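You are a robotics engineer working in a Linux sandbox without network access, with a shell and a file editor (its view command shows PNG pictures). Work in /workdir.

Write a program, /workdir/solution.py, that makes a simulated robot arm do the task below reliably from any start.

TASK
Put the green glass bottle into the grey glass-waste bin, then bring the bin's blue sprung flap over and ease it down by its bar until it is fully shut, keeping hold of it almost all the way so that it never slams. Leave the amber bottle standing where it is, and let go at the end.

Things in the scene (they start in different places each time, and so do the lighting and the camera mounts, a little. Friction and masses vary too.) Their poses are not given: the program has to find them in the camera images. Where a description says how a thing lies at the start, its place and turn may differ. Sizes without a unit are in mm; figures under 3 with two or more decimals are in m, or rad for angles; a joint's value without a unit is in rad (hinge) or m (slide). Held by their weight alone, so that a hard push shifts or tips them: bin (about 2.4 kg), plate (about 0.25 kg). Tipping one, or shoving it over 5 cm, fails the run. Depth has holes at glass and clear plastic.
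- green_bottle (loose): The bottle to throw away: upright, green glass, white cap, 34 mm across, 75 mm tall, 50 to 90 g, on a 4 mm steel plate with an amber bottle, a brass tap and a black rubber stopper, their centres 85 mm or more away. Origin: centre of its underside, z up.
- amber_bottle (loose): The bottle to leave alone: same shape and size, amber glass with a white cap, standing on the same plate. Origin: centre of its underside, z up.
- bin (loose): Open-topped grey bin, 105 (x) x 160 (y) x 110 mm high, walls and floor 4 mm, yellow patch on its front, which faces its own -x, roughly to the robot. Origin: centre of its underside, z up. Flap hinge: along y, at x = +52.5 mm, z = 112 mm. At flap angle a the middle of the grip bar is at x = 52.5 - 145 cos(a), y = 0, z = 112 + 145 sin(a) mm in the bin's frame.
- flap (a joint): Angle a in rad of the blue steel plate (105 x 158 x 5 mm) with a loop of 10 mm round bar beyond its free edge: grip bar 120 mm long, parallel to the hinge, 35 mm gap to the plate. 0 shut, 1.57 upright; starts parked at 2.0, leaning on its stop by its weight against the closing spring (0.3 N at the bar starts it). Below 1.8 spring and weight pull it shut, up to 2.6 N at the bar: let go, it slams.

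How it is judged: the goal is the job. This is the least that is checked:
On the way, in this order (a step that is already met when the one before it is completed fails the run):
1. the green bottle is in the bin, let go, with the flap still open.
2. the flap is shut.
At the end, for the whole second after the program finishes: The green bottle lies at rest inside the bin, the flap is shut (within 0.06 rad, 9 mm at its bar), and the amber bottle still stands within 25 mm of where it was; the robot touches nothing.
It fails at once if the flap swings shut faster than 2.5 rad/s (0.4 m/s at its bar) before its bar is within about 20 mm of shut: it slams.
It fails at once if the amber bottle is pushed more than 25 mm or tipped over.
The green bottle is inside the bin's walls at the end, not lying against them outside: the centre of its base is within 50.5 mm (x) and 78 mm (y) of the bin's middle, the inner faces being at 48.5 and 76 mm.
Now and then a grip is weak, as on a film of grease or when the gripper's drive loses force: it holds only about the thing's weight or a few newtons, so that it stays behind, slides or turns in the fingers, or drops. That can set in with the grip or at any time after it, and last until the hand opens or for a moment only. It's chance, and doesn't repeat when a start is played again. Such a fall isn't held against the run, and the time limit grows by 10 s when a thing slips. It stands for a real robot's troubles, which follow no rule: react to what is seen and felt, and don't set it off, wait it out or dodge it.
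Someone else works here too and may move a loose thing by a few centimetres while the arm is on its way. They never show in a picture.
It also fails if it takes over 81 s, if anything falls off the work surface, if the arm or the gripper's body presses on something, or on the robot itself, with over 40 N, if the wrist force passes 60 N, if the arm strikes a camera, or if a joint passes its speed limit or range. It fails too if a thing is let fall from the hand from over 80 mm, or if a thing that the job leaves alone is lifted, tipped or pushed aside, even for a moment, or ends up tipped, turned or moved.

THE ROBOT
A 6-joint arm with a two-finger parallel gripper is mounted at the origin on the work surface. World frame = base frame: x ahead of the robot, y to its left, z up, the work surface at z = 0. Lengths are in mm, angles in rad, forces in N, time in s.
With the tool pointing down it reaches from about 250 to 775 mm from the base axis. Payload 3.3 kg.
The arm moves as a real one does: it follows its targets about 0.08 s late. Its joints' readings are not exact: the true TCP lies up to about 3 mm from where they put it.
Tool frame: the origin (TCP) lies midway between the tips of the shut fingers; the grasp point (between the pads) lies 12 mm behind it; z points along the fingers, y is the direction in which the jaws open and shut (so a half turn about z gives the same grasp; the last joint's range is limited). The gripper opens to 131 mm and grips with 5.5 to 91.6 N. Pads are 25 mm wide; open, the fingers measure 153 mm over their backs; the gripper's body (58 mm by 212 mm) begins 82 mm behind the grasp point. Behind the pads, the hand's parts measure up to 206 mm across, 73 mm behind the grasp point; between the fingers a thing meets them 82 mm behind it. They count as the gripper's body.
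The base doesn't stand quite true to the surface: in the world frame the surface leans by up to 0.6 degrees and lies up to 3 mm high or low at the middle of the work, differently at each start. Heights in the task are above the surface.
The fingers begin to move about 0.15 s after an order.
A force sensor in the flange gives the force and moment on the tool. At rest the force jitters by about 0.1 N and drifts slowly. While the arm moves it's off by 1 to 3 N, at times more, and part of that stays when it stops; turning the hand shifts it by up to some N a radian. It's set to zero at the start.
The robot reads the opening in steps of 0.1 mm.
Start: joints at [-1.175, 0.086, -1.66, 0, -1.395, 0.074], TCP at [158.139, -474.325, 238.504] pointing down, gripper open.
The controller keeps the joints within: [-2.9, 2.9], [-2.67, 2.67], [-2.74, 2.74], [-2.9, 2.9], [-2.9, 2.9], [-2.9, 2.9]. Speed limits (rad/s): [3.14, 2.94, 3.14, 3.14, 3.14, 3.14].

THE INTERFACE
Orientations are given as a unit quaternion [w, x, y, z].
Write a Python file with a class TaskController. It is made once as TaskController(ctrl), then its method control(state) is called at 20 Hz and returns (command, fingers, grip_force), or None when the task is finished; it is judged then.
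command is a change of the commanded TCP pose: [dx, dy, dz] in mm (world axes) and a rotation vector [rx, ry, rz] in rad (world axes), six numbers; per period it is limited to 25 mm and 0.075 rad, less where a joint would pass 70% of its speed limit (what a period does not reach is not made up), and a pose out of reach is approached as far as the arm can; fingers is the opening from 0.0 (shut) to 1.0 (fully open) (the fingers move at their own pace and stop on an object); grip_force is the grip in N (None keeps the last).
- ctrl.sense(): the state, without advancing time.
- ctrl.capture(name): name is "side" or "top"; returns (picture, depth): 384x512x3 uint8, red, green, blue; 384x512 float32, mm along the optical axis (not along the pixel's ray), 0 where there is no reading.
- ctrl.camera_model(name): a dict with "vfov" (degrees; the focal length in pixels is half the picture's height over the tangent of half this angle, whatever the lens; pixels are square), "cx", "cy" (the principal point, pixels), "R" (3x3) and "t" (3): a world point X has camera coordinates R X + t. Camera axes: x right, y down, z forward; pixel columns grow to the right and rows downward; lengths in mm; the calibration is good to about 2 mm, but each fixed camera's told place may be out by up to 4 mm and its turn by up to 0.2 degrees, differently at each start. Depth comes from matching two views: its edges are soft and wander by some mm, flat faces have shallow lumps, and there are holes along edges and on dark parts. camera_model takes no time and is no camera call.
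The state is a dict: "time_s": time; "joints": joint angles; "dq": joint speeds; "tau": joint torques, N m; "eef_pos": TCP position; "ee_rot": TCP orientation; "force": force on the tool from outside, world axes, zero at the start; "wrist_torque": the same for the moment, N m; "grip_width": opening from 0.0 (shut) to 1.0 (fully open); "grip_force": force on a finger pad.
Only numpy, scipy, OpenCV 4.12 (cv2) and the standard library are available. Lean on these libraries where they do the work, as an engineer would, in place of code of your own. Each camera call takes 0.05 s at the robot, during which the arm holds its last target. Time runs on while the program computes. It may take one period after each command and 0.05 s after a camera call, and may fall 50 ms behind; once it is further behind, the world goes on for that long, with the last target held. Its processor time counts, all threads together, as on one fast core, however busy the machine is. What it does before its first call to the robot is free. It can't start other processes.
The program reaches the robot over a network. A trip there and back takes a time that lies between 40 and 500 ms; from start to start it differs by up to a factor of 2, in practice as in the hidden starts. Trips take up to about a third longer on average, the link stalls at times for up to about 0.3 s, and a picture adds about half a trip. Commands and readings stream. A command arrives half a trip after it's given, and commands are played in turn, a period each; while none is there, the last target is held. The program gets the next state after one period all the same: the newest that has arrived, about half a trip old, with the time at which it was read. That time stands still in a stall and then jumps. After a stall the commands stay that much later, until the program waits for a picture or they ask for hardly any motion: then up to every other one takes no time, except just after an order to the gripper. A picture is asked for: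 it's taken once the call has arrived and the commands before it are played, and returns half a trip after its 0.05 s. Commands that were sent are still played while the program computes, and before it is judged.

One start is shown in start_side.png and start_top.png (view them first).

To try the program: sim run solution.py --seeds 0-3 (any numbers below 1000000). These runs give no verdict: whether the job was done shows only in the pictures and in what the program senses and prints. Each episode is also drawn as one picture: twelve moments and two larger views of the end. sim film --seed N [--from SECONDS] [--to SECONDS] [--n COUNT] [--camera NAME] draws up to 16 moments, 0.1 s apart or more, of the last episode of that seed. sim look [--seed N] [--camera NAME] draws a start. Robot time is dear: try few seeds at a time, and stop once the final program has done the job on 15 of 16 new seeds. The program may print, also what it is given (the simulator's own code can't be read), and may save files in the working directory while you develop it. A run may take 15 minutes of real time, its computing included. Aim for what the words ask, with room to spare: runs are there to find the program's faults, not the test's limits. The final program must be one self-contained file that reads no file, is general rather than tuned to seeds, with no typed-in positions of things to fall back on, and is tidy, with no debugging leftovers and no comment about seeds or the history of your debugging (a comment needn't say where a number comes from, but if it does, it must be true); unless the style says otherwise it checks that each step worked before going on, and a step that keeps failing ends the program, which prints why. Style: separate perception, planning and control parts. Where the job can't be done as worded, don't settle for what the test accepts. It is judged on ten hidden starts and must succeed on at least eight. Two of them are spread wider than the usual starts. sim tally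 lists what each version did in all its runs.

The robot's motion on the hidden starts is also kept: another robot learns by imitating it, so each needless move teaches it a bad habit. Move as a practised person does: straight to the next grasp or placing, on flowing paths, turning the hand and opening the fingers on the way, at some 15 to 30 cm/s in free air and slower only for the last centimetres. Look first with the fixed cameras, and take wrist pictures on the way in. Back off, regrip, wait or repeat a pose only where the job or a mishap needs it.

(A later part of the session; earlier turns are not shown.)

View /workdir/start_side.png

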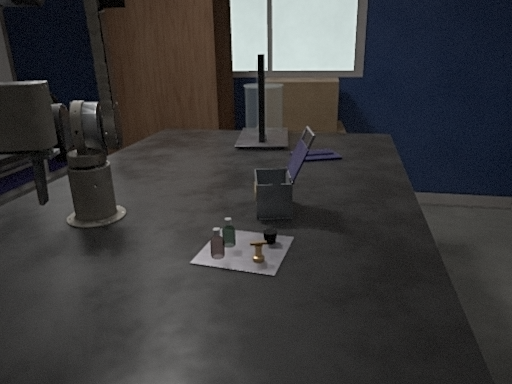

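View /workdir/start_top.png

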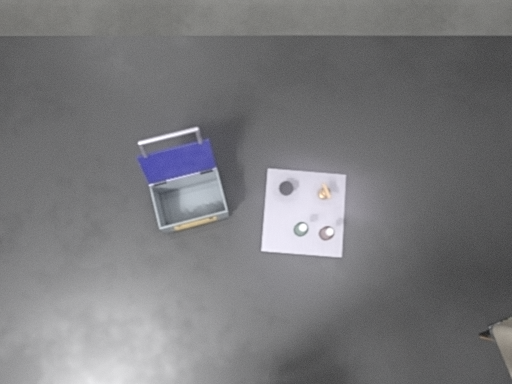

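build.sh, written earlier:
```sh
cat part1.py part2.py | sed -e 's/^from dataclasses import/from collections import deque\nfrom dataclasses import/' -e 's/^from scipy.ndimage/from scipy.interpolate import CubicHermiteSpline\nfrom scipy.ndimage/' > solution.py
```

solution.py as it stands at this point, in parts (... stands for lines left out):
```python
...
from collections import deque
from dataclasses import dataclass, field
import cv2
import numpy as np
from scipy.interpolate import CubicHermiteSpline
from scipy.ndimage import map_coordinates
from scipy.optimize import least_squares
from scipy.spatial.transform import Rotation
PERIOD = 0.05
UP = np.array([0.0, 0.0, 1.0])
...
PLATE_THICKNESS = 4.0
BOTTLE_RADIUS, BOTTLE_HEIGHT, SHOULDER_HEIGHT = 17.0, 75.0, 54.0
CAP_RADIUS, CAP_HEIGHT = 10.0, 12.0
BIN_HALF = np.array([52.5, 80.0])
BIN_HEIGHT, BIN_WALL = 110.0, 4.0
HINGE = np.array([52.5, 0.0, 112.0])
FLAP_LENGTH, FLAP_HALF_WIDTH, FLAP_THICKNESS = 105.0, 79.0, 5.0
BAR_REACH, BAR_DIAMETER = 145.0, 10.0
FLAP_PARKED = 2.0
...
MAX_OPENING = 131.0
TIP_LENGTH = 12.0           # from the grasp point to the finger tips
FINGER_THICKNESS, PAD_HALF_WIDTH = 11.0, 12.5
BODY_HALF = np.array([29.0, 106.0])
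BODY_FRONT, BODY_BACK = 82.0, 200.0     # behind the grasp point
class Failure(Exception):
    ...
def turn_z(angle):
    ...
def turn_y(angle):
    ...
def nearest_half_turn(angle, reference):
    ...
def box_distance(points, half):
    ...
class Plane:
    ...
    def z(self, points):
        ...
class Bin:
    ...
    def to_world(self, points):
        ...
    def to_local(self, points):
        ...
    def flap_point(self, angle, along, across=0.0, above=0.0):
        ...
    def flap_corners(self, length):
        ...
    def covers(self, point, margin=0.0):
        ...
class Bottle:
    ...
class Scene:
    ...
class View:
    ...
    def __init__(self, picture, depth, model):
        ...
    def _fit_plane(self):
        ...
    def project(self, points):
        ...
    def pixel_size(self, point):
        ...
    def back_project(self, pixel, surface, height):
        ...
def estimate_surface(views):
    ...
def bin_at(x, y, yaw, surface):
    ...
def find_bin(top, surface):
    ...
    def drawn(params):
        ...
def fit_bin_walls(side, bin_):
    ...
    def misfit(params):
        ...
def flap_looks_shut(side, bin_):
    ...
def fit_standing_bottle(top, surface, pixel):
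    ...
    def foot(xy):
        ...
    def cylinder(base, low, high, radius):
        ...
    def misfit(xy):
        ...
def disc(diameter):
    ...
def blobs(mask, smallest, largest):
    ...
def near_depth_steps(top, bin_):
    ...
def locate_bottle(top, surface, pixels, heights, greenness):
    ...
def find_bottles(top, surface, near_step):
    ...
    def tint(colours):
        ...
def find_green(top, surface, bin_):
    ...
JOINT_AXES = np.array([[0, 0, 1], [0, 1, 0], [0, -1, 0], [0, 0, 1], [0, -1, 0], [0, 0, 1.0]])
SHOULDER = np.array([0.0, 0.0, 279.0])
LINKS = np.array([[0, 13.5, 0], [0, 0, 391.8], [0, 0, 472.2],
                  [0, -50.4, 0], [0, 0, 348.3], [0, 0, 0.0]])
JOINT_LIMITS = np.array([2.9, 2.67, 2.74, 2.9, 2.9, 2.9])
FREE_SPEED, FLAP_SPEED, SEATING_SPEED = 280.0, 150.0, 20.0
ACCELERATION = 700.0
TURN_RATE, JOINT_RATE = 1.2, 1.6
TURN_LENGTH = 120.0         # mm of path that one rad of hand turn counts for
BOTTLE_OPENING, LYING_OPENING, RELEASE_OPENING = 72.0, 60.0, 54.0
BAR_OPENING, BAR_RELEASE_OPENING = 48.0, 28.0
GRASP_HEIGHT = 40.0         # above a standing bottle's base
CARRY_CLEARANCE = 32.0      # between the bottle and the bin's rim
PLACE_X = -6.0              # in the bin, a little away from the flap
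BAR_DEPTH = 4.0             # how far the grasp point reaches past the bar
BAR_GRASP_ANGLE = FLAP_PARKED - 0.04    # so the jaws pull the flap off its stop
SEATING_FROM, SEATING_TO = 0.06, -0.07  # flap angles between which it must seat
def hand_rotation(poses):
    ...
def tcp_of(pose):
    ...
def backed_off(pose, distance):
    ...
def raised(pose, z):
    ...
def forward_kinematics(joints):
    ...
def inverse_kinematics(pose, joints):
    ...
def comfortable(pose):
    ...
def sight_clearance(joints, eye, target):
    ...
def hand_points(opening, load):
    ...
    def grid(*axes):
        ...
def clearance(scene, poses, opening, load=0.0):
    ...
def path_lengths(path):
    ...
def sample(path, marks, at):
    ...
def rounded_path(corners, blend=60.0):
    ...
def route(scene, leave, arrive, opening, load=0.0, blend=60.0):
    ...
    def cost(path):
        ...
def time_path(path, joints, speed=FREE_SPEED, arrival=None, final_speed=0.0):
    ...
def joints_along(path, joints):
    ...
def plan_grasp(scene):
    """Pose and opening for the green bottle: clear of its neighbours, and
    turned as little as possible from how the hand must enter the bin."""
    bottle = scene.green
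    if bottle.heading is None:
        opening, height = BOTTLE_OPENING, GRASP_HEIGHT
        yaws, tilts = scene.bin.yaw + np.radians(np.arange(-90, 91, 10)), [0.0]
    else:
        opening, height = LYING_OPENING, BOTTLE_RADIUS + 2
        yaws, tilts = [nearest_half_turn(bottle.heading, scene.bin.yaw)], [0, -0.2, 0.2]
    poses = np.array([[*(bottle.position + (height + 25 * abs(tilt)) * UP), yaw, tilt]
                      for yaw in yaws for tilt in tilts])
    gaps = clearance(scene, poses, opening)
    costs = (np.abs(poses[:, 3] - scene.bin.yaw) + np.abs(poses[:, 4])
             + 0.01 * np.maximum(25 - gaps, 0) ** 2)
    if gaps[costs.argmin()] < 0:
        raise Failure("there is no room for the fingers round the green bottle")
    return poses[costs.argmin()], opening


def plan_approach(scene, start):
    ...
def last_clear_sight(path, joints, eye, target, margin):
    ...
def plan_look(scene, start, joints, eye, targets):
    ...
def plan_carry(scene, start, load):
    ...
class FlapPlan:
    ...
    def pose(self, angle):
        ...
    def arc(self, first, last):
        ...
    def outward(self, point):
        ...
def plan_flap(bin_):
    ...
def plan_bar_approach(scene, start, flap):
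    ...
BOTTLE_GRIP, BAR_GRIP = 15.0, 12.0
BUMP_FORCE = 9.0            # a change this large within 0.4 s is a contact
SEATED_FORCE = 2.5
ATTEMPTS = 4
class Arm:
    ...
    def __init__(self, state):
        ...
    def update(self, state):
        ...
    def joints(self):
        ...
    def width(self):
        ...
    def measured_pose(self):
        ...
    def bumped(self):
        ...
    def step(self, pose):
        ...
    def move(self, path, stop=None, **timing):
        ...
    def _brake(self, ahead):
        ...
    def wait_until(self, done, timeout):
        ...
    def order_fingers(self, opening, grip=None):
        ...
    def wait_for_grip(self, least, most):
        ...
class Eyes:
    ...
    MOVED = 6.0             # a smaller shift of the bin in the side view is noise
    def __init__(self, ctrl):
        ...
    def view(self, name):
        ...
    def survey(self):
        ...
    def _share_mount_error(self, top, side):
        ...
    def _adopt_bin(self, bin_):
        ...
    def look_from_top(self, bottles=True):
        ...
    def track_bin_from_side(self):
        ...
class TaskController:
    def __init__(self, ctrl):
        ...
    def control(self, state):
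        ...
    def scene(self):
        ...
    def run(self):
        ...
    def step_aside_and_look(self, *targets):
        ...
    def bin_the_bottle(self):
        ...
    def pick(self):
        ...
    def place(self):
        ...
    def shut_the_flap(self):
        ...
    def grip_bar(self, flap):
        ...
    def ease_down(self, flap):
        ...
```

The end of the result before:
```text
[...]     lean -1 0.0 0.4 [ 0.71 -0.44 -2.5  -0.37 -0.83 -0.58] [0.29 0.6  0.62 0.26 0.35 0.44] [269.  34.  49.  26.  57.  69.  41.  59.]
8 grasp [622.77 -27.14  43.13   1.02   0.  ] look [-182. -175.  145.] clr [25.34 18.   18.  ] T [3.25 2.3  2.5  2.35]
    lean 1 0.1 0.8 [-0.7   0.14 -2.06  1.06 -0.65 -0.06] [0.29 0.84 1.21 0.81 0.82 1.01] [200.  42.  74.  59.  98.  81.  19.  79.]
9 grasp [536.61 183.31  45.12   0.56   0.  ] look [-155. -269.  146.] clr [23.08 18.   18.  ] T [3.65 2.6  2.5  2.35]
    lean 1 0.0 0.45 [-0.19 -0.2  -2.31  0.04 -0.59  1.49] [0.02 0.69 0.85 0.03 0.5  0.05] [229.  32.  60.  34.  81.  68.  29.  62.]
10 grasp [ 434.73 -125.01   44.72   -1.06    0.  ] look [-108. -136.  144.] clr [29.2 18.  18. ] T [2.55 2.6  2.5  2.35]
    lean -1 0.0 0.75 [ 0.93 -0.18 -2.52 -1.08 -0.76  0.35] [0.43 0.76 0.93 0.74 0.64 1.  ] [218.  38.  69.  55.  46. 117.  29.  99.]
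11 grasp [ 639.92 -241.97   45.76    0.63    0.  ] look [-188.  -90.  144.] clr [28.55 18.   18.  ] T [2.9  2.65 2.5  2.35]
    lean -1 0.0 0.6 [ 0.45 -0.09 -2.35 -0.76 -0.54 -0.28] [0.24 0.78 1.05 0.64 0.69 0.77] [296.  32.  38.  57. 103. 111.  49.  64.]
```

```bash
cd /workdir; sed -i 's/+ 0.01 \* np.maximum(25 - gaps, 0) \*\* 2)/+ 0.01 * np.maximum(20 - gaps, 0) ** 2)/' part2.py
cat > devtail.py <<'E'

import pickle as _pk, time as _tm
np.set_printoptions(suppress=True,precision=1,linewidth=170)
_Base=TaskController
class _Ctrl:
    def __init__(s,c,o): s.c=c; s.o=o
    def camera_model(s,n): return s.c.camera_model(n)
    def sense(s): return s.c.sense()
    def capture(s,n):
        r=s.c.capture(n); s.o.pics.append((n,s.o.arm.state['time_s'],s.o.arm.pose.copy(),r)); return r
class TaskController(_Base):
    def __init__(s,c):
        s.pics=[];s.log=[];s.last=None;s.raw=c
        super().__init__(_Ctrl(c,s))
    def control(s,st):
        n=len(s.pics)
        r=super().control(st)
        s.log.append((st,s.arm.pose.copy(),s.arm.opening))
        if len(s.pics)>n and s.scene:
            g=s.scene.green
            print('t=%.2f'%st['time_s'],[p[0] for p in s.pics[n:]],'hand',s.pics[-1][2][:3],'bin',s.scene.bin.origin,'%.3f'%s.scene.bin.yaw,'green',g and (g.position,g.heading),'w %.1f'%s.arm.width)
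        if r is None:
            _pk.dump(dict(log=s.log,pics=s.pics,scene=dict(o=s.scene.bin.origin,yaw=s.scene.bin.yaw),models={n:s.raw.camera_model(n) for n in('top','side')}),open('/workdir/data/r_%d.pkl'%(_tm.time()*1000),'wb'))
        return r
E
cat >> build.sh <<'E'
cat solution.py devtail.py > dev.py
E
sh build.sh; sim run dev.py --seeds 0-1
```

```text
seed 0: ran (15.82 s)
  peaks (forces smoothed over 0.04 s; joint_speed as a share of its limit): {'wrist_N': 16.18, 'joint_speed': 0.43}
  printed:
    t=0.00 ['top', 'side'] hand [ 158.1 -474.1  250.1] bin [575.2 176.3   3. ] -0.254 green (array([ 546.3, -109.8,    5.3]), None) w 131.0
    t=1.88 ['top'] hand [ 385.6 -260.6  191.6] bin [575.2 176.3   3. ] -0.253 green (array([ 546.2, -109.8,    5.3]), None) w 72.0
    t=3.83 ['top'] hand [ 546.2 -109.8   45.3] bin [575.3 176.4   3. ] -0.254 green (array([ 546.2, -109.8,    5.3]), None) w 72.0
    t=6.84 ['side'] hand [569.5 177.9  49. ] bin [575.3 176.4   3. ] -0.254 green (array([ 546.2, -109.8,    5.3]), None) w 33.3
    t=9.69 ['side'] hand [679.4 149.4 245.2] bin [575.3 176.4   3. ] -0.254 green (array([ 546.2, -109.8,    5.3]), None) w 47.9
    Done: the green bottle is in the bin and the flap is shut.
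    t=14.29 ['side'] hand [456.6 207.3 137.1] bin [575.3 176.4   3. ] -0.254 green (array([ 546.2, -109.8,    5.3]), None) w 28.1
seed 1: ran (17.23 s, 0.05 s of it while the program computed)
  peaks (forces smoothed over 0.04 s; joint_speed as a share of its limit): {'wrist_N': 13.81, 'joint_speed': 0.4}
  printed:
    t=0.00 ['top', 'side'] hand [ 158.1 -474.1  250.1] bin [434.7 -40.6  -0.8] 0.227 green (array([499.3, 245.3,   2.9]), None) w 131.0
    t=2.80 ['top'] hand [363.   30.5 179.9] bin [435.9 -40.8  -0.8] 0.231 green (array([499.3, 245.3,   2.9]), None) w 72.0
    t=4.94 ['top'] hand [499.3 245.3  42.9] bin [434.2 -39.4  -0.8] 0.224 green (array([499.3, 245.3,   2.9]), None) w 72.0
    t=8.07 ['side'] hand [428.4 -40.8  45.2] bin [434.2 -39.4  -0.8] 0.224 green (array([499.3, 245.3,   2.9]), None) w 33.2
    t=10.96 ['side'] hand [539.  -15.6 241.3] bin [434.2 -39.4  -0.8] 0.224 green (array([499.3, 245.3,   2.9]), None) w 47.9
    Done: the green bottle is in the bin and the flap is shut.
    t=15.59 ['side'] hand [325.8 -64.1 141.3] bin [434.2 -39.4  -0.8] 0.224 green (array([499.3, 245.3,   2.9]), None) w 27.9
seed 0 drawn, picture: /workdir/pics/film_15_0.png
seed 1 drawn, picture: /workdir/pics/film_15_1.png
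2 run
```

View /workdir/pics/film_15_0.png

```bash
cd /workdir; cat > lg.py <<'E'
import pickle,sys,glob
from solution import *
np.set_printoptions(suppress=True,precision=1,linewidth=170)
d=pickle.load(open(sorted(glob.glob('data/r_*'))[int(sys.argv[1])],'rb'));t0,t1,k=float(sys.argv[2]),float(sys.argv[3]),int(sys.argv[4])
b=Bin(d['scene']['o'],d['scene']['yaw'])
for st,p,o in d['log'][::k]:
    if t0<=st['time_s']<=t1:
        m=Arm(st).pose;l=b.to_local(backed_off(m,4)[:3])-HINGE;a=np.arctan2(l[2],-l[0]);F=st['force']@turn_z(b.yaw)
        print('%.2f'%st['time_s'],b.to_local(p[:3]),b.to_local(m[:3]),'a %.3f r %.1f'%(a,np.hypot(l[0],l[2])),'F',F,'rad %.1f tan %.1f'%(F@[-np.cos(a),0,np.sin(a)],F@[np.sin(a),0,np.cos(a)]),'o %.0f w %.1f g %.1f'%(o,st['grip_width']*131,st['grip_force']))
E
python3 lg.py -2 3.4 16 2; echo; python3 lg.py -1 10.6 16 2
```

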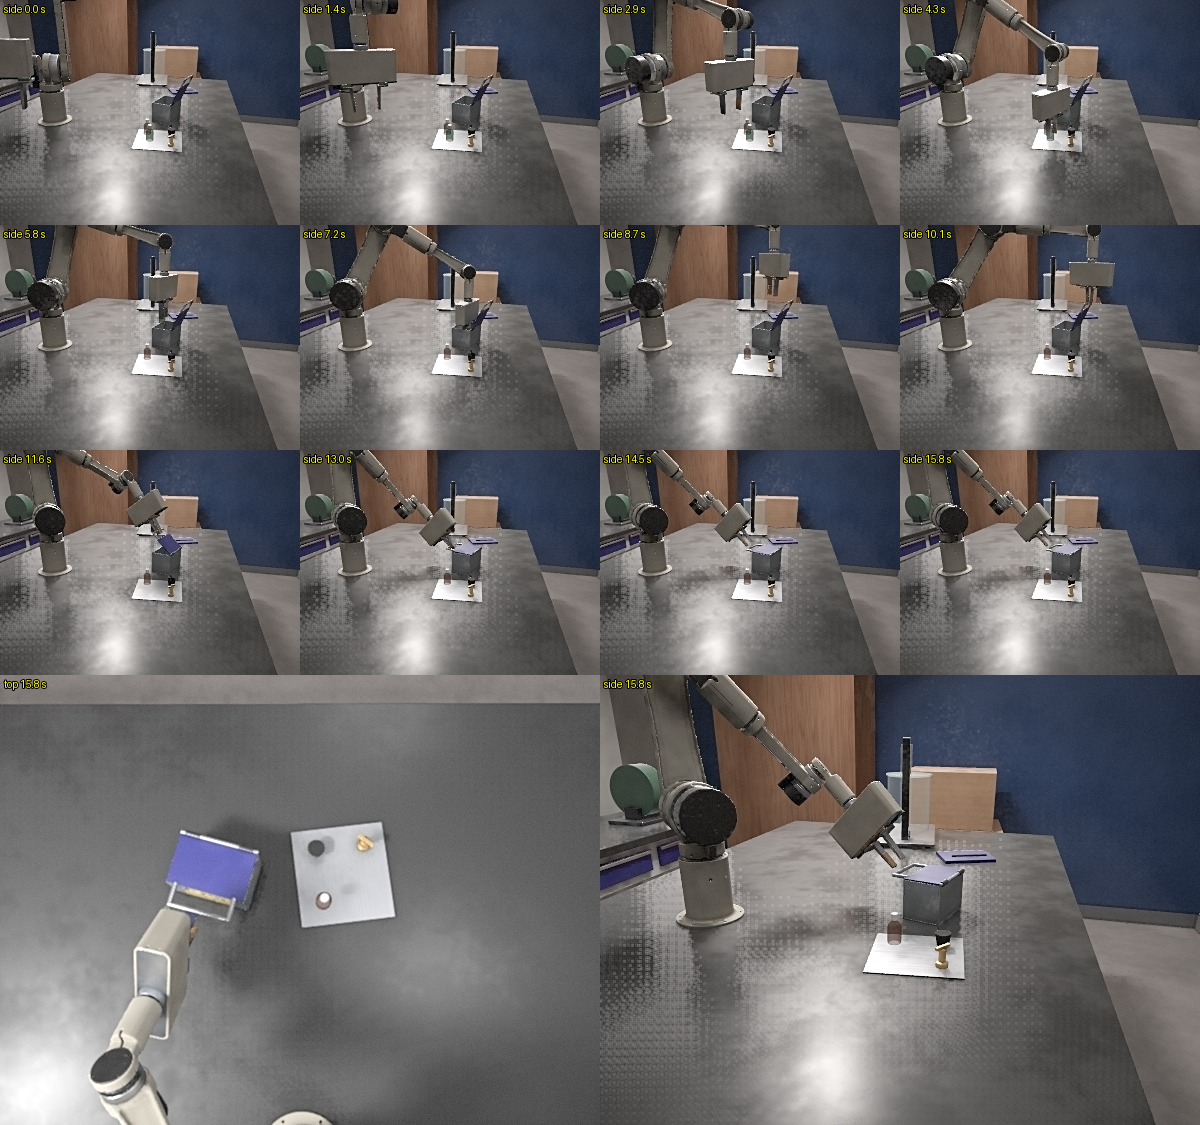

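```text
3.44 [  43.8 -284.3   60.1] [  47.8 -282.9   93.3] a -1.259 r 15.4 F [-3.1 -1.3  0.4] rad 0.6 tan 3.1 o 72 w 72.0 g 0.0
3.53 [  43.8 -284.3   51.2] [  46.7 -283.    76.7] a -1.387 r 31.8 F [-2.9 -1.3 -2.1] rad 2.6 tan 2.5 o 72 w 72.0 g 0.0
3.64 [  43.8 -284.3   44.7] [  46.  -283.1   62.8] a -1.428 r 45.6 F [-4.  -2.1 -1.5] rad 2.1 tan 3.7 o 72 w 72.0 g 0.0
3.74 [  43.8 -284.3   42.3] [  45.4 -283.2   53.5] a -1.441 r 55.0 F [-3.7 -2.1 -0.4] rad 0.8 tan 3.7 o 72 w 72.0 g 0.0
3.83 [  43.8 -284.3   42.3] [  44.8 -283.2   47. ] a -1.446 r 61.5 F [-3.1 -1.9 -0. ] rad 0.4 tan 3.0 o 0 w 72.0 g 0.0
4.14 [  43.8 -284.3   42.3] [  44.1 -283.3   42.7] a -1.443 r 65.9 F [-3.9 -1.8  0. ] rad 0.5 tan 3.8 o 0 w 55.9 g 0.0
4.24 [  43.8 -284.3   42.3] [  44.1 -283.5   42.7] a -1.443 r 65.9 F [-3.7 -2.6  1.3] rad -0.8 tan 3.8 o 0 w 33.3 g 4.6
4.34 [  43.8 -284.3   45.8] [  44.1 -283.9   42.6] a -1.443 r 65.9 F [-3.6 -1.4  0.8] rad -0.3 tan 3.7 o 0 w 33.3 g 15.0
4.43 [  43.8 -284.3   56.3] [  44.1 -284.1   42.6] a -1.443 r 65.9 F [-3.8 -0.8  2.6] rad -2.1 tan 4.1 o 0 w 33.3 g 15.0
4.54 [  43.8 -284.3   73.8] [  44.  -284.3   43.2] a -1.440 r 65.4 F [-2.3 -1.1 -1.9] rad 2.1 tan 2.1 o 0 w 33.3 g 15.0
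4.64 [  43.8 -284.3   98.2] [  40.2 -284.9   49.8] a -1.362 r 59.5 F [-3.4 -1.7 -3.4] rad 4.1 tan 2.6 o 0 w 33.3 g 15.0
4.73 [  43.8 -284.2  126.2] [  40.1 -285.    65.6] a -1.286 r 44.2 F [-2.7 -2.2 -1.6] rad 2.3 tan 2.2 o 0 w 33.3 g 15.0
4.83 [  42.9 -279.1  152.3] [  41.2 -284.8   89.7] a -1.019 r 21.5 F [-3.3 -1.9 -2.6] rad 3.9 tan 1.4 o 0 w 33.3 g 15.0
4.94 [  40.7 -266.5  169.7] [  41.9 -284.7  120.4] a 0.863 r 16.3 F [-2.5 -1.3 -0.1] rad 1.5 tan -2.0 o 0 w 33.3 g 15.0
5.04 [  37.1 -246.   179.7] [  42.4 -282.8  147.9] a 1.322 r 41.2 F [-3.3 -4.  -0.6] rad 0.2 tan -3.3 o 0 w 33.3 g 15.0
5.14 [  32.3 -218.9  182. ] [  41.4 -272.2  167.8] a 1.387 r 60.8 F [-4.8 -4.7 -2.3] rad -1.4 tan -5.2 o 0 w 33.3 g 15.0
5.24 [  27.5 -191.3  182. ] [  38.1 -252.8  178.6] a 1.369 r 72.0 F [-2.4 -4.5  0.4] rad 0.9 tan -2.3 o 0 w 33.3 g 15.0
5.33 [  22.7 -163.7  182. ] [  33.9 -228.6  181.8] a 1.324 r 76.1 F [-3.2 -2.5 -0.8] rad -0.0 tan -3.3 o 0 w 33.3 g 15.0
5.44 [  17.8 -136.1  182. ] [  28.2 -198.3  182.1] a 1.254 r 78.0 F [-4.1 -2.1 -0.7] rad 0.7 tan -4.1 o 0 w 33.3 g 15.0
5.54 [  13.  -108.5  182. ] [  23.4 -170.5  183.7] a 1.204 r 81.1 F [-3.9 -1.9  0.3] rad 1.7 tan -3.5 o 0 w 33.3 g 15.0
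5.64 [  8.2 -81.  182. ] [  18.9 -142.7  184.4] a 1.157 r 83.4 F [-4.8 -2.7 -0.9] rad 1.2 tan -4.8 o 0 w 33.3 g 15.0
5.73 [  3.3 -53.4 181.8] [  14.6 -117.5  184.4] a 1.110 r 85.2 F [-2.4 -2.8  0.7] rad 1.7 tan -1.9 o 0 w 33.3 g 15.0
5.83 [ -1.1 -28.2 176.3] [  9.9 -89.9 184.3] a 1.062 r 87.4 F [-2.8 -3.2 -1.4] rad 0.1 tan -3.2 o 0 w 33.3 g 15.0
5.94 [ -4.  -11.4 163.1] [  5.  -60.  184.2] a 1.013 r 89.8 F [-2.6 -2.   0.2] rad 1.6 tan -2.1 o 0 w 33.3 g 15.0
6.04 [ -5.7  -2.  141.7] [  0.  -34.6 180.5] a 0.944 r 89.5 F [-3.4 -1.6  1.2] rad 2.9 tan -2.0 o 0 w 33.3 g 15.0
6.13 [ -6.    0.  114.5] [ -3.1 -17.2 169.8] a 0.838 r 83.1 F [-5.6 -2.4  0. ] rad 3.8 tan -4.2 o 0 w 33.3 g 15.0
6.24 [-6.   0.  92.4] [ -2.6  -3.3 149.7] a 0.648 r 69.1 F [-4.9 -1.4  1.1] rad 4.6 tan -2.0 o 0 w 33.3 g 15.0
6.34 [-6.   0.  76.1] [ -3.2  -0.1 122.9] a 0.261 r 57.7 F [-4.5 -2.4 -0.6] rad 4.2 tan -1.7 o 0 w 33.3 g 15.0
6.44 [-6.   0.  63.9] [-4.8 -1.2 97.8] a -0.176 r 58.2 F [-4.9 -2.5 -2.9] rad 5.3 tan -2.0 o 0 w 33.3 g 15.0
6.54 [-6.  0. 55.] [-5.  -1.3 80.3] a -0.449 r 63.8 F [-4.7 -3.5 -1.4] rad 4.9 tan 0.8 o 0 w 33.3 g 15.0
6.63 [-6.   0.  48.4] [-4.5 -1.  68.6] a -0.605 r 69.3 F [-4.1 -2.3 -1.2] rad 4.1 tan 1.3 o 0 w 33.3 g 15.0
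6.74 [-6.  0. 46.] [-4.6 -1.  57.8] a -0.721 r 76.1 F [-4.1 -2.6 -0.8] rad 3.6 tan 2.1 o 0 w 33.3 g 15.0
6.84 [-6.  0. 46.] [-5.1 -0.8 50.4] a -0.785 r 81.4 F [-3.6 -2.5 -1.1] rad 3.3 tan 1.8 o 54 w 33.3 g 15.0
7.14 [-6.   0.  46.9] [-5.9 -0.2 46.4] a -0.812 r 84.8 F [-4.1 -2.4  0.3] rad 2.6 tan 3.1 o 48 w 48.3 g 0.0
7.24 [-6.   0.  53.7] [-5.9 -0.1 46.4] a -0.812 r 84.9 F [-3.9 -2.2  0.1] rad 2.6 tan 2.9 o 48 w 53.4 g 0.0
7.34 [-6.   0.  67.4] [-5.9 -0.1 46.4] a -0.812 r 84.9 F [-4.  -2.5  0. ] rad 2.7 tan 2.9 o 48 w 53.9 g 0.0
7.44 [-6.   0.  87.9] [-7.2 -1.1 48.5] a -0.783 r 84.3 F [-4.4 -1.7 -2.3] rad 4.8 tan 1.5 o 48 w 50.1 g 0.0
7.53 [ -6.    0.  114.5] [-9.  -2.3 59.1] a -0.671 r 78.5 F [-4.3 -2.  -2.4] rad 4.9 tan 0.8 o 48 w 48.3 g 0.0
7.64 [ -6.   -0.  142.2] [-7.6 -1.4 82.3] a -0.404 r 65.4 F [-4.  -2.8 -1.5] rad 4.3 tan 0.2 o 48 w 48.1 g 0.0
7.73 [ -4.8   0.  169.9] [ -7.2  -1.  106.6] a -0.024 r 59.7 F [-4.9 -1.3 -0.3] rad 4.9 tan -0.2 o 48 w 48.1 g 0.0
7.83 [ -2.2  -0.  193.6] [ -6.7  -0.7 135.1] a 0.430 r 65.1 F [-3.9 -1.4  0. ] rad 3.6 tan -1.6 o 48 w 47.9 g 0.0
7.94 [  0.7   0.  208.9] [ -5.9  -0.1 165.7] a 0.779 r 82.0 F [-5.2 -2.3  1.2] rad 4.5 tan -2.8 o 48 w 47.9 g 0.0
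8.03 [  3.5   0.  221.5] [ -3.9   1.3 189.1] a 0.963 r 98.8 F [-4.2 -3.9  0.3] rad 2.7 tan -3.3 o 48 w 47.9 g 0.0
8.13 [  6.4   0.  234. ] [ -1.1   2.8 206.9] a 1.074 r 112.5 F [-4.8 -4.   0.4] rad 2.7 tan -4.0 o 48 w 47.9 g 0.0
8.24 [  9.3   0.  246.5] [  1.3   2.8 220.2] a 1.143 r 123.3 F [-4.4 -3.8  0. ] rad 1.9 tan -4.0 o 48 w 47.9 g 0.0
8.34 [ 12.1   0.  259. ] [  3.9   2.7 232.9] a 1.200 r 134.0 F [-5.  -5.6  1. ] rad 2.7 tan -4.3 o 48 w 47.9 g 0.0
8.44 [ 15.    0.  271.5] [  6.9   2.8 246.5] a 1.252 r 145.8 F [-5.4 -6.1 -0.5] rad 1.2 tan -5.3 o 48 w 47.9 g 0.0
8.54 [ 18.8   0.  283.5] [  9.8   2.8 260.3] a 1.297 r 158.2 F [-4.4 -5.6 -0.6] rad 0.7 tan -4.4 o 48 w 47.9 g 0.0
8.64 [ 26.3  -0.  293.5] [ 12.7   2.8 273.1] a 1.334 r 169.8 F [-4.  -8.2 -0.6] rad 0.3 tan -4.0 o 48 w 47.9 g 0.0
8.74 [ 38.8   0.  300.7] [ 16.1   2.8 285.3] a 1.369 r 181.0 F [-3.5 -6.5  0.4] rad 1.1 tan -3.4 o 48 w 47.9 g 0.0
8.84 [ 58.3  -0.  304.1] [ 22.9   2.9 296.2] a 1.415 r 190.5 F [-5.3 -7.3 -0.7] rad 0.2 tan -5.4 o 48 w 47.9 g 0.0
8.93 [ 81.1  -0.  302.6] [ 33.3   3.  303.9] a 1.473 r 196.8 F [-6.9 -8.3  0.8] rad 1.5 tan -6.8 o 48 w 47.9 g 0.0
9.03 [ 96.8  -0.  293.8] [ 50.9   3.2 308.9] a 1.563 r 200.9 F [-4.1 -9.4  3.2] rad 3.3 tan -4.1 o 48 w 47.9 g 0.0
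9.14 [105.    0.  278.7] [ 76.2   3.7 308.3] a 1.688 r 201.7 F [-1.1 -8.4  2.3] rad 2.1 tan -1.4 o 48 w 47.9 g 0.0
9.24 [107.3  -0.  265.3] [ 94.1   3.7 299.1] a 1.785 r 195.6 F [-0.4 -7.8  0.6] rad 0.5 tan -0.5 o 48 w 47.9 g 0.0
9.34 [107.5   0.  255. ] [102.4   2.8 284.1] a 1.847 r 183.0 F [-0.7 -8.4 -0.2] rad -0.4 tan -0.6 o 48 w 47.9 g 0.0
9.44 [107.5   0.  247.4] [106.2   2.9 271. ] a 1.889 r 171.6 F [-2.  -8.1  1.2] rad 0.5 tan -2.3 o 48 w 47.9 g 0.0
9.54 [107.5   0.  242.8] [106.1   1.8 259.2] a 1.911 r 160.4 F [-1.9 -8.8 -1.3] rad -1.9 tan -1.4 o 48 w 47.9 g 0.0
9.64 [107.5   0.  242.2] [106.3   0.9 250.8] a 1.931 r 152.6 F [-0.9 -9.5  0.2] rad -0.1 tan -0.9 o 0 w 47.9 g 0.0
9.93 [107.5   0.  242.2] [107.3  -0.1 242.9] a 1.956 r 145.6 F [-2.4 -8.8  0.3] rad -0.6 tan -2.3 o 0 w 42.9 g 0.0
10.04 [107.5   0.  242.2] [107.4  -0.2 242.7] a 1.958 r 145.5 F [-2.4 -8.9  0.5] rad -0.4 tan -2.4 o 0 w 20.8 g 0.0
10.14 [104.7   0.  243.3] [107.6  -0.3 242.6] a 1.960 r 145.5 F [-1.7 -8.4  1.7] rad 0.9 tan -2.3 o 0 w 9.6 g 12.0
10.23 [ 96.1   0.  246.3] [107.7  -0.2 242.6] a 1.960 r 145.5 F [-2.2 -8.9  1.6] rad 0.6 tan -2.6 o 0 w 9.6 g 12.0
10.34 [ 82.6   0.  250.6] [109.5  -0.6 241.6] a 1.974 r 145.2 F [ 4.4 -4.4 11. ] rad 11.9 tan -0.3 o 0 w 9.6 g 12.0
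10.44 [ 68.1   0.  253.9] [104.6  -1.5 243.5] a 1.937 r 145.1 F [ 5.5 -3.  13.6] rad 14.7 tan 0.2 o 0 w 9.6 g 12.0
10.54 [ 53.4  -0.  255.3] [ 91.   -1.8 248.3] a 1.836 r 145.4 F [ 3.3 -4.4  9.2] rad 9.8 tan 0.8 o 0 w 9.6 g 12.0
10.64 [ 38.6   0.  254.6] [ 73.6  -2.  252.1] a 1.712 r 145.5 F [ 0.7 -7.   3.6] rad 3.7 tan 0.2 o 0 w 9.6 g 12.0
10.74 [ 24.    0.  252.3] [ 58.   -2.2 253.8] a 1.603 r 145.8 F [-0.6 -7.   3.2] rad 3.1 tan -0.7 o 0 w 9.6 g 12.0
10.84 [  9.7  -0.  248.5] [ 43.3  -2.3 253.6] a 1.501 r 145.8 F [-1.6 -7.9  2.6] rad 2.7 tan -1.4 o 0 w 9.6 g 12.0
10.94 [ -4.1   0.  243.2] [ 28.7  -2.5 251.8] a 1.398 r 145.8 F [-1.7 -8.6  4.5] rad 4.7 tan -0.9 o 0 w 9.6 g 12.0
11.04 [-17.3   0.  236.6] [ 14.4  -2.6 248.6] a 1.296 r 145.8 F [-3.1 -9.4  7. ] rad 7.6 tan -1.0 o 0 w 9.6 g 12.0
11.13 [-29.8   0.  228.7] [  1.6  -2.7 244.3] a 1.202 r 145.7 F [ -5.5 -10.6   8.4] rad 9.8 tan -2.1 o 0 w 9.6 g 12.0
11.24 [-41.7  -0.  219.9] [-13.   -2.8 237.6] a 1.091 r 145.6 F [ -8.2 -10.5   9.8] rad 12.5 tan -2.7 o 0 w 9.6 g 12.0
11.33 [-52.7  -0.  210. ] [-24.8  -2.9 230.6] a 0.995 r 145.6 F [-10.1 -12.1   9.4] rad 13.3 tan -3.4 o 0 w 9.6 g 12.0
11.44 [-62.5  -0.  198.9] [-38.2  -3.  220.7] a 0.879 r 145.5 F [ -9.1 -12.8   5.3] rad 9.9 tan -3.6 o 0 w 9.6 g 12.0
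11.54 [-70.8   0.  186.6] [-49.6  -3.2 210.3] a 0.772 r 145.6 F [ -5.1 -12.    0.1] rad 3.7 tan -3.5 o 0 w 9.6 g 12.0
11.64 [-77.6   0.  173.5] [-59.7  -3.3 198.8] a 0.666 r 145.6 F [ -2.7 -11.2   0.3] rad 2.3 tan -1.4 o 0 w 9.6 g 12.0
11.74 [-83.   0. 160.] [-68.1  -3.4 186.5] a 0.563 r 145.5 F [ -2.6 -12.3  -1.2] rad 1.6 tan -2.4 o 0 w 9.6 g 12.0
11.84 [-86.3  -0.  148.7] [-75.   -3.4 174.8] a 0.469 r 145.8 F [ -1.  -12.4  -2.9] rad -0.5 tan -3.0 o 0 w 9.6 g 12.0
11.94 [-88.1  -0.  140.2] [-80.4  -3.4 162.9] a 0.378 r 145.8 F [ -2.1 -11.8  -2.4] rad 1.1 tan -3.0 o 0 w 9.6 g 12.0
12.04 [-89.2   0.  133.7] [-84.4  -3.5 150.5] a 0.288 r 145.7 F [ -5.7 -11.6  -3. ] rad 4.7 tan -4.5 o 0 w 9.6 g 12.0
12.14 [-89.8  -0.  128.9] [-86.7  -3.3 141. ] a 0.221 r 145.5 F [ -5.6 -11.   -3.1] rad 4.8 tan -4.2 o 0 w 9.6 g 12.0
12.24 [-90.1  -0.  125.3] [-87.8  -3.1 134.2] a 0.174 r 145.2 F [ -6.4 -10.1  -2.8] rad 5.8 tan -3.9 o 0 w 9.6 g 12.0
12.34 [-90.3   0.  122.5] [-88.4  -2.9 129.3] a 0.139 r 145.1 F [ -6.4 -10.   -2.6] rad 6.0 tan -3.4 o 0 w 9.6 g 12.0
12.43 [-90.5  -0.  120.5] [-88.7  -2.9 125.9] a 0.115 r 145.0 F [ -6.9 -10.1  -2.7] rad 6.6 tan -3.5 o 0 w 9.6 g 12.0
12.54 [-90.6  -0.  118.5] [-88.9  -2.8 122.8] a 0.094 r 144.9 F [-6.2 -9.8 -2.8] rad 5.9 tan -3.4 o 0 w 9.6 g 12.0
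12.64 [-90.7  -0.  116.5] [-89.   -2.8 120.7] a 0.079 r 144.8 F [ -7.1 -10.3  -2.6] rad 6.8 tan -3.1 o 0 w 9.6 g 12.0
12.74 [-90.7  -0.  114.6] [-89.1  -2.7 118.9] a 0.067 r 144.8 F [ -6.5 -10.4  -2.5] rad 6.3 tan -3.0 o 0 w 9.6 g 12.0
12.84 [-90.7   0.  112.6] [-89.2  -2.7 116.9] a 0.054 r 144.7 F [ -6.3 -10.4  -2.7] rad 6.2 tan -3.0 o 0 w 9.6 g 12.0
12.94 [-90.7  -0.  110.6] [-89.2  -2.7 114.9] a 0.040 r 144.7 F [ -6.3 -10.7  -3. ] rad 6.2 tan -3.2 o 0 w 9.6 g 12.0
13.03 [-90.7   0.  108.6] [-89.3  -2.7 113.1] a 0.027 r 144.7 F [ -5.8 -10.7  -2.9] rad 5.7 tan -3.0 o 0 w 9.6 g 12.0
13.13 [-90.6   0.  106.6] [-89.4  -2.6 111.2] a 0.014 r 144.8 F [ -3.2 -11.7  -2.8] rad 3.1 tan -2.8 o 0 w 9.6 g 12.0
13.24 [-90.5   0.  104.6] [-89.4  -1.9 109.4] a 0.002 r 144.8 F [ -1.1 -12.   -3.5] rad 1.1 tan -3.6 o 0 w 9.7 g 12.0
13.34 [-90.4   0.  102.7] [-89.6  -1.2 107.6] a -0.011 r 144.9 F [  0.7 -11.9  -3.3] rad -0.6 tan -3.3 o 0 w 9.7 g 12.0
13.44 [-90.4   0.  102.7] [-89.7  -0.7 105.8] a -0.024 r 145.1 F [ -0.6 -12.1  -0.1] rad 0.6 tan -0.1 o 28 w 9.7 g 12.1
13.53 [-90.4   0.  102.7] [-89.7  -0.2 104.4] a -0.033 r 145.2 F [ -0.6 -12.5   2.6] rad 0.6 tan 2.6 o 28 w 9.8 g 12.1
13.63 [-90.4   0.  102.7] [-89.8  -0.  103.8] a -0.037 r 145.3 F [  0.5 -13.7   3.9] rad -0.6 tan 3.9 o 28 w 9.8 g 12.1
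13.74 [-90.9   0.  103.2] [-90.4   1.1 103.1] a -0.042 r 145.9 F [-0.8 -8.6 -1.5] rad 0.9 tan -1.4 o 28 w 23.7 g 0.0
13.83 [-95.2   0.  107.3] [-90.5   0.9 102.9] a -0.043 r 146.0 F [-1.1 -9.  -1.5] rad 1.2 tan -1.5 o 28 w 27.4 g 0.0
13.93 [-103.7    0.   115.6] [-90.9   1.  102.7] a -0.045 r 146.4 F [-0.5 -9.1 -0.9] rad 0.6 tan -0.9 o 28 w 27.9 g 0.0
14.04 [-114.1   -0.   125.7] [-95.3   0.7 103.5] a -0.038 r 150.8 F [-0.6 -8.1 -2.7] rad 0.7 tan -2.6 o 28 w 28.1 g 0.0
14.13 [-120.5   -0.   131.9] [-102.3   -0.4  110.4] a 0.008 r 157.7 F [-0.6 -8.8 -2.6] rad 0.6 tan -2.6 o 28 w 28.1 g 0.0
14.24 [-122.6    0.   134. ] [-113.3    0.4  122.3] a 0.078 r 169.2 F [-1.5 -9.1 -1.6] rad 1.4 tan -1.8 o 28 w 28.1 g 0.0

10.61 [107.5   0.  255. ] [101.2  -0.  287.6] a 1.835 r 186.1 F [ 2.1 -0.5 -1.7] rad -1.0 tan 2.5 o 48 w 47.9 g 0.0
10.71 [107.5   0.  247.4] [107.1  -0.3 274.2] a 1.888 r 174.9 F [ 0.6 -0.6  1.4] rad 1.5 tan 0.1 o 48 w 47.9 g 0.0
10.81 [107.5   0.  242.8] [107.2  -0.2 261.7] a 1.913 r 163.1 F [-0.7  0.8 -0.7] rad -0.8 tan -0.4 o 48 w 47.9 g 0.0
10.91 [107.5   0.  242.2] [106.7  -0.1 252.4] a 1.930 r 154.3 F [0.  0.4 0.3] rad 0.3 tan -0.1 o 0 w 47.9 g 0.0
11.24 [107.5   0.  242.2] [107.2  -0.2 242.7] a 1.957 r 145.4 F [-0.2  0.2 -0.1] rad -0.1 tan -0.2 o 0 w 41.5 g 0.0
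11.34 [107.5   0.  242.2] [107.3  -0.2 242.7] a 1.957 r 145.4 F [-0.3 -0.  -0. ] rad -0.1 tan -0.3 o 0 w 20.8 g 0.0
11.44 [104.5  -0.  243.3] [107.5  -0.2 242.6] a 1.959 r 145.4 F [ 0.5 -0.4  1.6] rad 1.7 tan -0.1 o 0 w 9.6 g 12.0
11.54 [ 95.2   0.  246.6] [107.5  -0.2 242.6] a 1.959 r 145.4 F [1.  0.1 2.7] rad 2.8 tan -0.1 o 0 w 9.6 g 12.0
11.64 [ 81.2  -0.  250.5] [108.   -0.3 242.3] a 1.962 r 145.3 F [4.8 2.  8.9] rad 10.1 tan 1.1 o 0 w 9.6 g 12.0
11.74 [ 66.7   0.  253.5] [104.4  -0.1 243.8] a 1.935 r 145.3 F [ 7.7 -0.6 12.5] rad 14.4 tan 2.8 o 0 w 9.6 g 12.0
11.84 [ 52.    0.  255.1] [ 92.4   0.  247.8] a 1.847 r 145.3 F [ 4.4 -2.6 11.8] rad 12.6 tan 1.0 o 0 w 9.7 g 12.0
11.94 [ 37.3   0.  254.5] [ 75.8   0.3 251.5] a 1.730 r 145.3 F [ 1.4 -2.8  3.7] rad 3.9 tan 0.8 o 0 w 9.6 g 12.0
12.04 [ 22.7  -0.  252.1] [ 59.9   0.7 253.2] a 1.619 r 145.4 F [ 1.1 -2.   1. ] rad 1.1 tan 1.0 o 0 w 9.6 g 12.0
12.14 [  8.4   0.  248.2] [ 45.1   0.6 253.7] a 1.516 r 145.9 F [ 0.7 -0.5  0.3] rad 0.2 tan 0.7 o 0 w 9.6 g 12.0
12.24 [ -5.3   0.  242.9] [ 30.3   0.6 252.2] a 1.413 r 145.9 F [-0.4 -1.   1.9] rad 1.9 tan -0.1 o 0 w 9.6 g 12.0
12.34 [-18.5  -0.  236.2] [ 15.7   0.6 248.9] a 1.310 r 145.8 F [ 0.2 -2.4 -0.2] rad -0.2 tan 0.2 o 0 w 9.6 g 12.0
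12.44 [-30.9  -0.  228.2] [  1.6   0.6 244.3] a 1.207 r 145.7 F [-0.8 -2.1  0.9] rad 1.1 tan -0.4 o 0 w 9.6 g 12.0
12.54 [-42.4  -0.  218.9] [-12.    0.6 238.2] a 1.105 r 145.7 F [-1.4 -1.3  0.6] rad 1.1 tan -1.0 o 0 w 9.6 g 12.0
12.64 [-52.9  -0.  208.6] [-24.9   0.6 230.9] a 1.002 r 145.6 F [-1.6 -1.3  1. ] rad 1.6 tan -0.8 o 0 w 9.6 g 12.0
12.74 [-62.2  -0.  197.2] [-36.9   0.6 222.2] a 0.900 r 145.6 F [-2.3 -2.2  0.9] rad 2.1 tan -1.2 o 0 w 9.6 g 12.0
12.84 [-70.4   0.  184.9] [-47.9   0.6 212.4] a 0.797 r 145.6 F [-1.1 -0.9  0.3] rad 1.0 tan -0.6 o 0 w 9.6 g 12.0
12.94 [-77.3  -0.  171.8] [-57.9   0.6 201.5] a 0.695 r 145.6 F [-0.7 -0.9  0.4] rad 0.8 tan -0.2 o 0 w 9.6 g 12.0
13.04 [-82.7  -0.  158.3] [-66.7   0.6 189.6] a 0.594 r 145.5 F [-1.7 -1.1  0. ] rad 1.5 tan -0.9 o 0 w 9.6 g 12.0
13.14 [-86.1   0.  146.9] [-74.3   0.6 177. ] a 0.492 r 145.5 F [-1.1 -0.   0. ] rad 1.0 tan -0.5 o 0 w 9.6 g 12.0
13.24 [-88.   -0.  138.3] [-80.4   0.6 163.6] a 0.390 r 145.4 F [-0.4 -1.6 -1. ] rad -0.0 tan -1.0 o 0 w 9.6 g 12.0
13.34 [-89.1   0.  131.8] [-85.2   0.7 150.7] a 0.296 r 145.6 F [-1.5 -2.9 -2.1] rad 0.8 tan -2.5 o 0 w 9.6 g 12.0
13.44 [-89.8   0.  126.9] [-87.9   0.7 140.8] a 0.225 r 145.6 F [-3.9 -2.6 -1.9] rad 3.4 tan -2.8 o 0 w 9.6 g 12.0
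13.54 [-90.4   0.  123.3] [-89.3   0.7 133.7] a 0.175 r 145.6 F [-4.6 -0.8 -1.2] rad 4.3 tan -2.0 o 0 w 9.6 g 12.0
13.64 [-91.    0.  120.5] [-90.    0.6 128.7] a 0.140 r 145.6 F [-5.   0.7 -1.7] rad 4.7 tan -2.4 o 0 w 9.6 g 12.0
13.74 [-91.4  -0.  118.5] [-90.2   0.3 125.3] a 0.117 r 145.4 F [-3.8  0.8 -0.9] rad 3.7 tan -1.3 o 0 w 9.6 g 12.0
13.84 [-91.7  -0.  116.5] [-90.4  -0.1 122.9] a 0.100 r 145.3 F [-3.2  1.6 -1.9] rad 3.0 tan -2.2 o 0 w 9.6 g 12.0
13.94 [-91.8   0.  114.5] [-90.6  -0.3 121. ] a 0.087 r 145.3 F [-2.4  2.1 -1.5] rad 2.2 tan -1.7 o 0 w 9.6 g 12.0
14.04 [-91.9   0.  112.5] [-90.8  -0.4 119.1] a 0.074 r 145.4 F [-1.   1.8 -0.5] rad 1.0 tan -0.6 o 0 w 9.6 g 12.0
14.14 [-91.9   0.  110.6] [-91.   -0.4 116.8] a 0.058 r 145.5 F [-0.3  2.  -1.3] rad 0.3 tan -1.3 o 0 w 9.6 g 12.0
14.24 [-91.8  -0.  108.6] [-91.2  -0.4 114.5] a 0.042 r 145.6 F [ 0.7  1.8 -1. ] rad -0.7 tan -1.0 o 0 w 9.6 g 12.0
14.34 [-91.8   0.  106.6] [-91.4  -0.4 112.3] a 0.027 r 145.7 F [ 0.5  1.5 -1. ] rad -0.5 tan -1.0 o 0 w 9.6 g 12.0
14.44 [-91.7   0.  104.6] [-91.5  -0.4 110.2] a 0.012 r 145.8 F [ 0.7  1.6 -1.9] rad -0.8 tan -1.9 o 0 w 9.6 g 12.0
14.54 [-91.6  -0.  102.6] [-91.6  -0.4 108.1] a -0.002 r 145.8 F [ 0.8  1.3 -1.1] rad -0.8 tan -1.1 o 0 w 9.6 g 12.0
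14.64 [-91.6  -0.  101.6] [-91.6  -0.4 106. ] a -0.016 r 145.9 F [-1.3  1.2  1.5] rad 1.3 tan 1.5 o 28 w 9.6 g 12.0
14.74 [-91.6  -0.  101.6] [-91.6  -0.4 104.2] a -0.029 r 145.9 F [-4.   1.   5.4] rad 3.8 tan 5.5 o 28 w 9.6 g 12.0
14.84 [-91.6  -0.  101.6] [-91.5  -0.4 102.5] a -0.040 r 145.9 F [-5.2  1.7  8.4] rad 4.9 tan 8.6 o 28 w 9.6 g 12.0
14.94 [-91.6  -0.  101.6] [-91.4  -0.5 102.3] a -0.042 r 145.8 F [-1.3 -0.3  0.8] rad 1.3 tan 0.9 o 28 w 11.3 g 0.0
15.04 [-91.9  -0.  102.3] [-91.6  -0.4 102. ] a -0.044 r 146.0 F [-1.2 -0.1  0.4] rad 1.1 tan 0.5 o 28 w 24.9 g 0.0
15.14 [-94.5   0.  107.7] [-91.7  -0.4 101.8] a -0.045 r 146.1 F [-1.3 -0.1  0.5] rad 1.3 tan 0.5 o 28 w 27.6 g 0.0
15.24 [-99.7  -0.  118.4] [-91.7  -0.4 101.8] a -0.045 r 146.1 F [-1.1  0.2  0.5] rad 1.1 tan 0.5 o 28 w 27.9 g 0.0
15.34 [-106.    -0.   131.4] [-93.3   0.1 102.9] a -0.038 r 147.6 F [-0.4 -0.9 -1.1] rad 0.5 tan -1.1 o 28 w 27.9 g 0.0
15.44 [-109.9   -0.   139.5] [-99.2   2.1 108.6] a 0.001 r 153.4 F [-0.9 -0.3 -0.3] rad 0.9 tan -0.3 o 28 w 27.9 g 0.0
15.54 [-111.1   -0.   142.2] [-105.6    2.2  120.7] a 0.077 r 160.3 F [-2.1  0.4 -0.1] rad 2.1 tan -0.3 o 28 w 27.9 g 0.0
```

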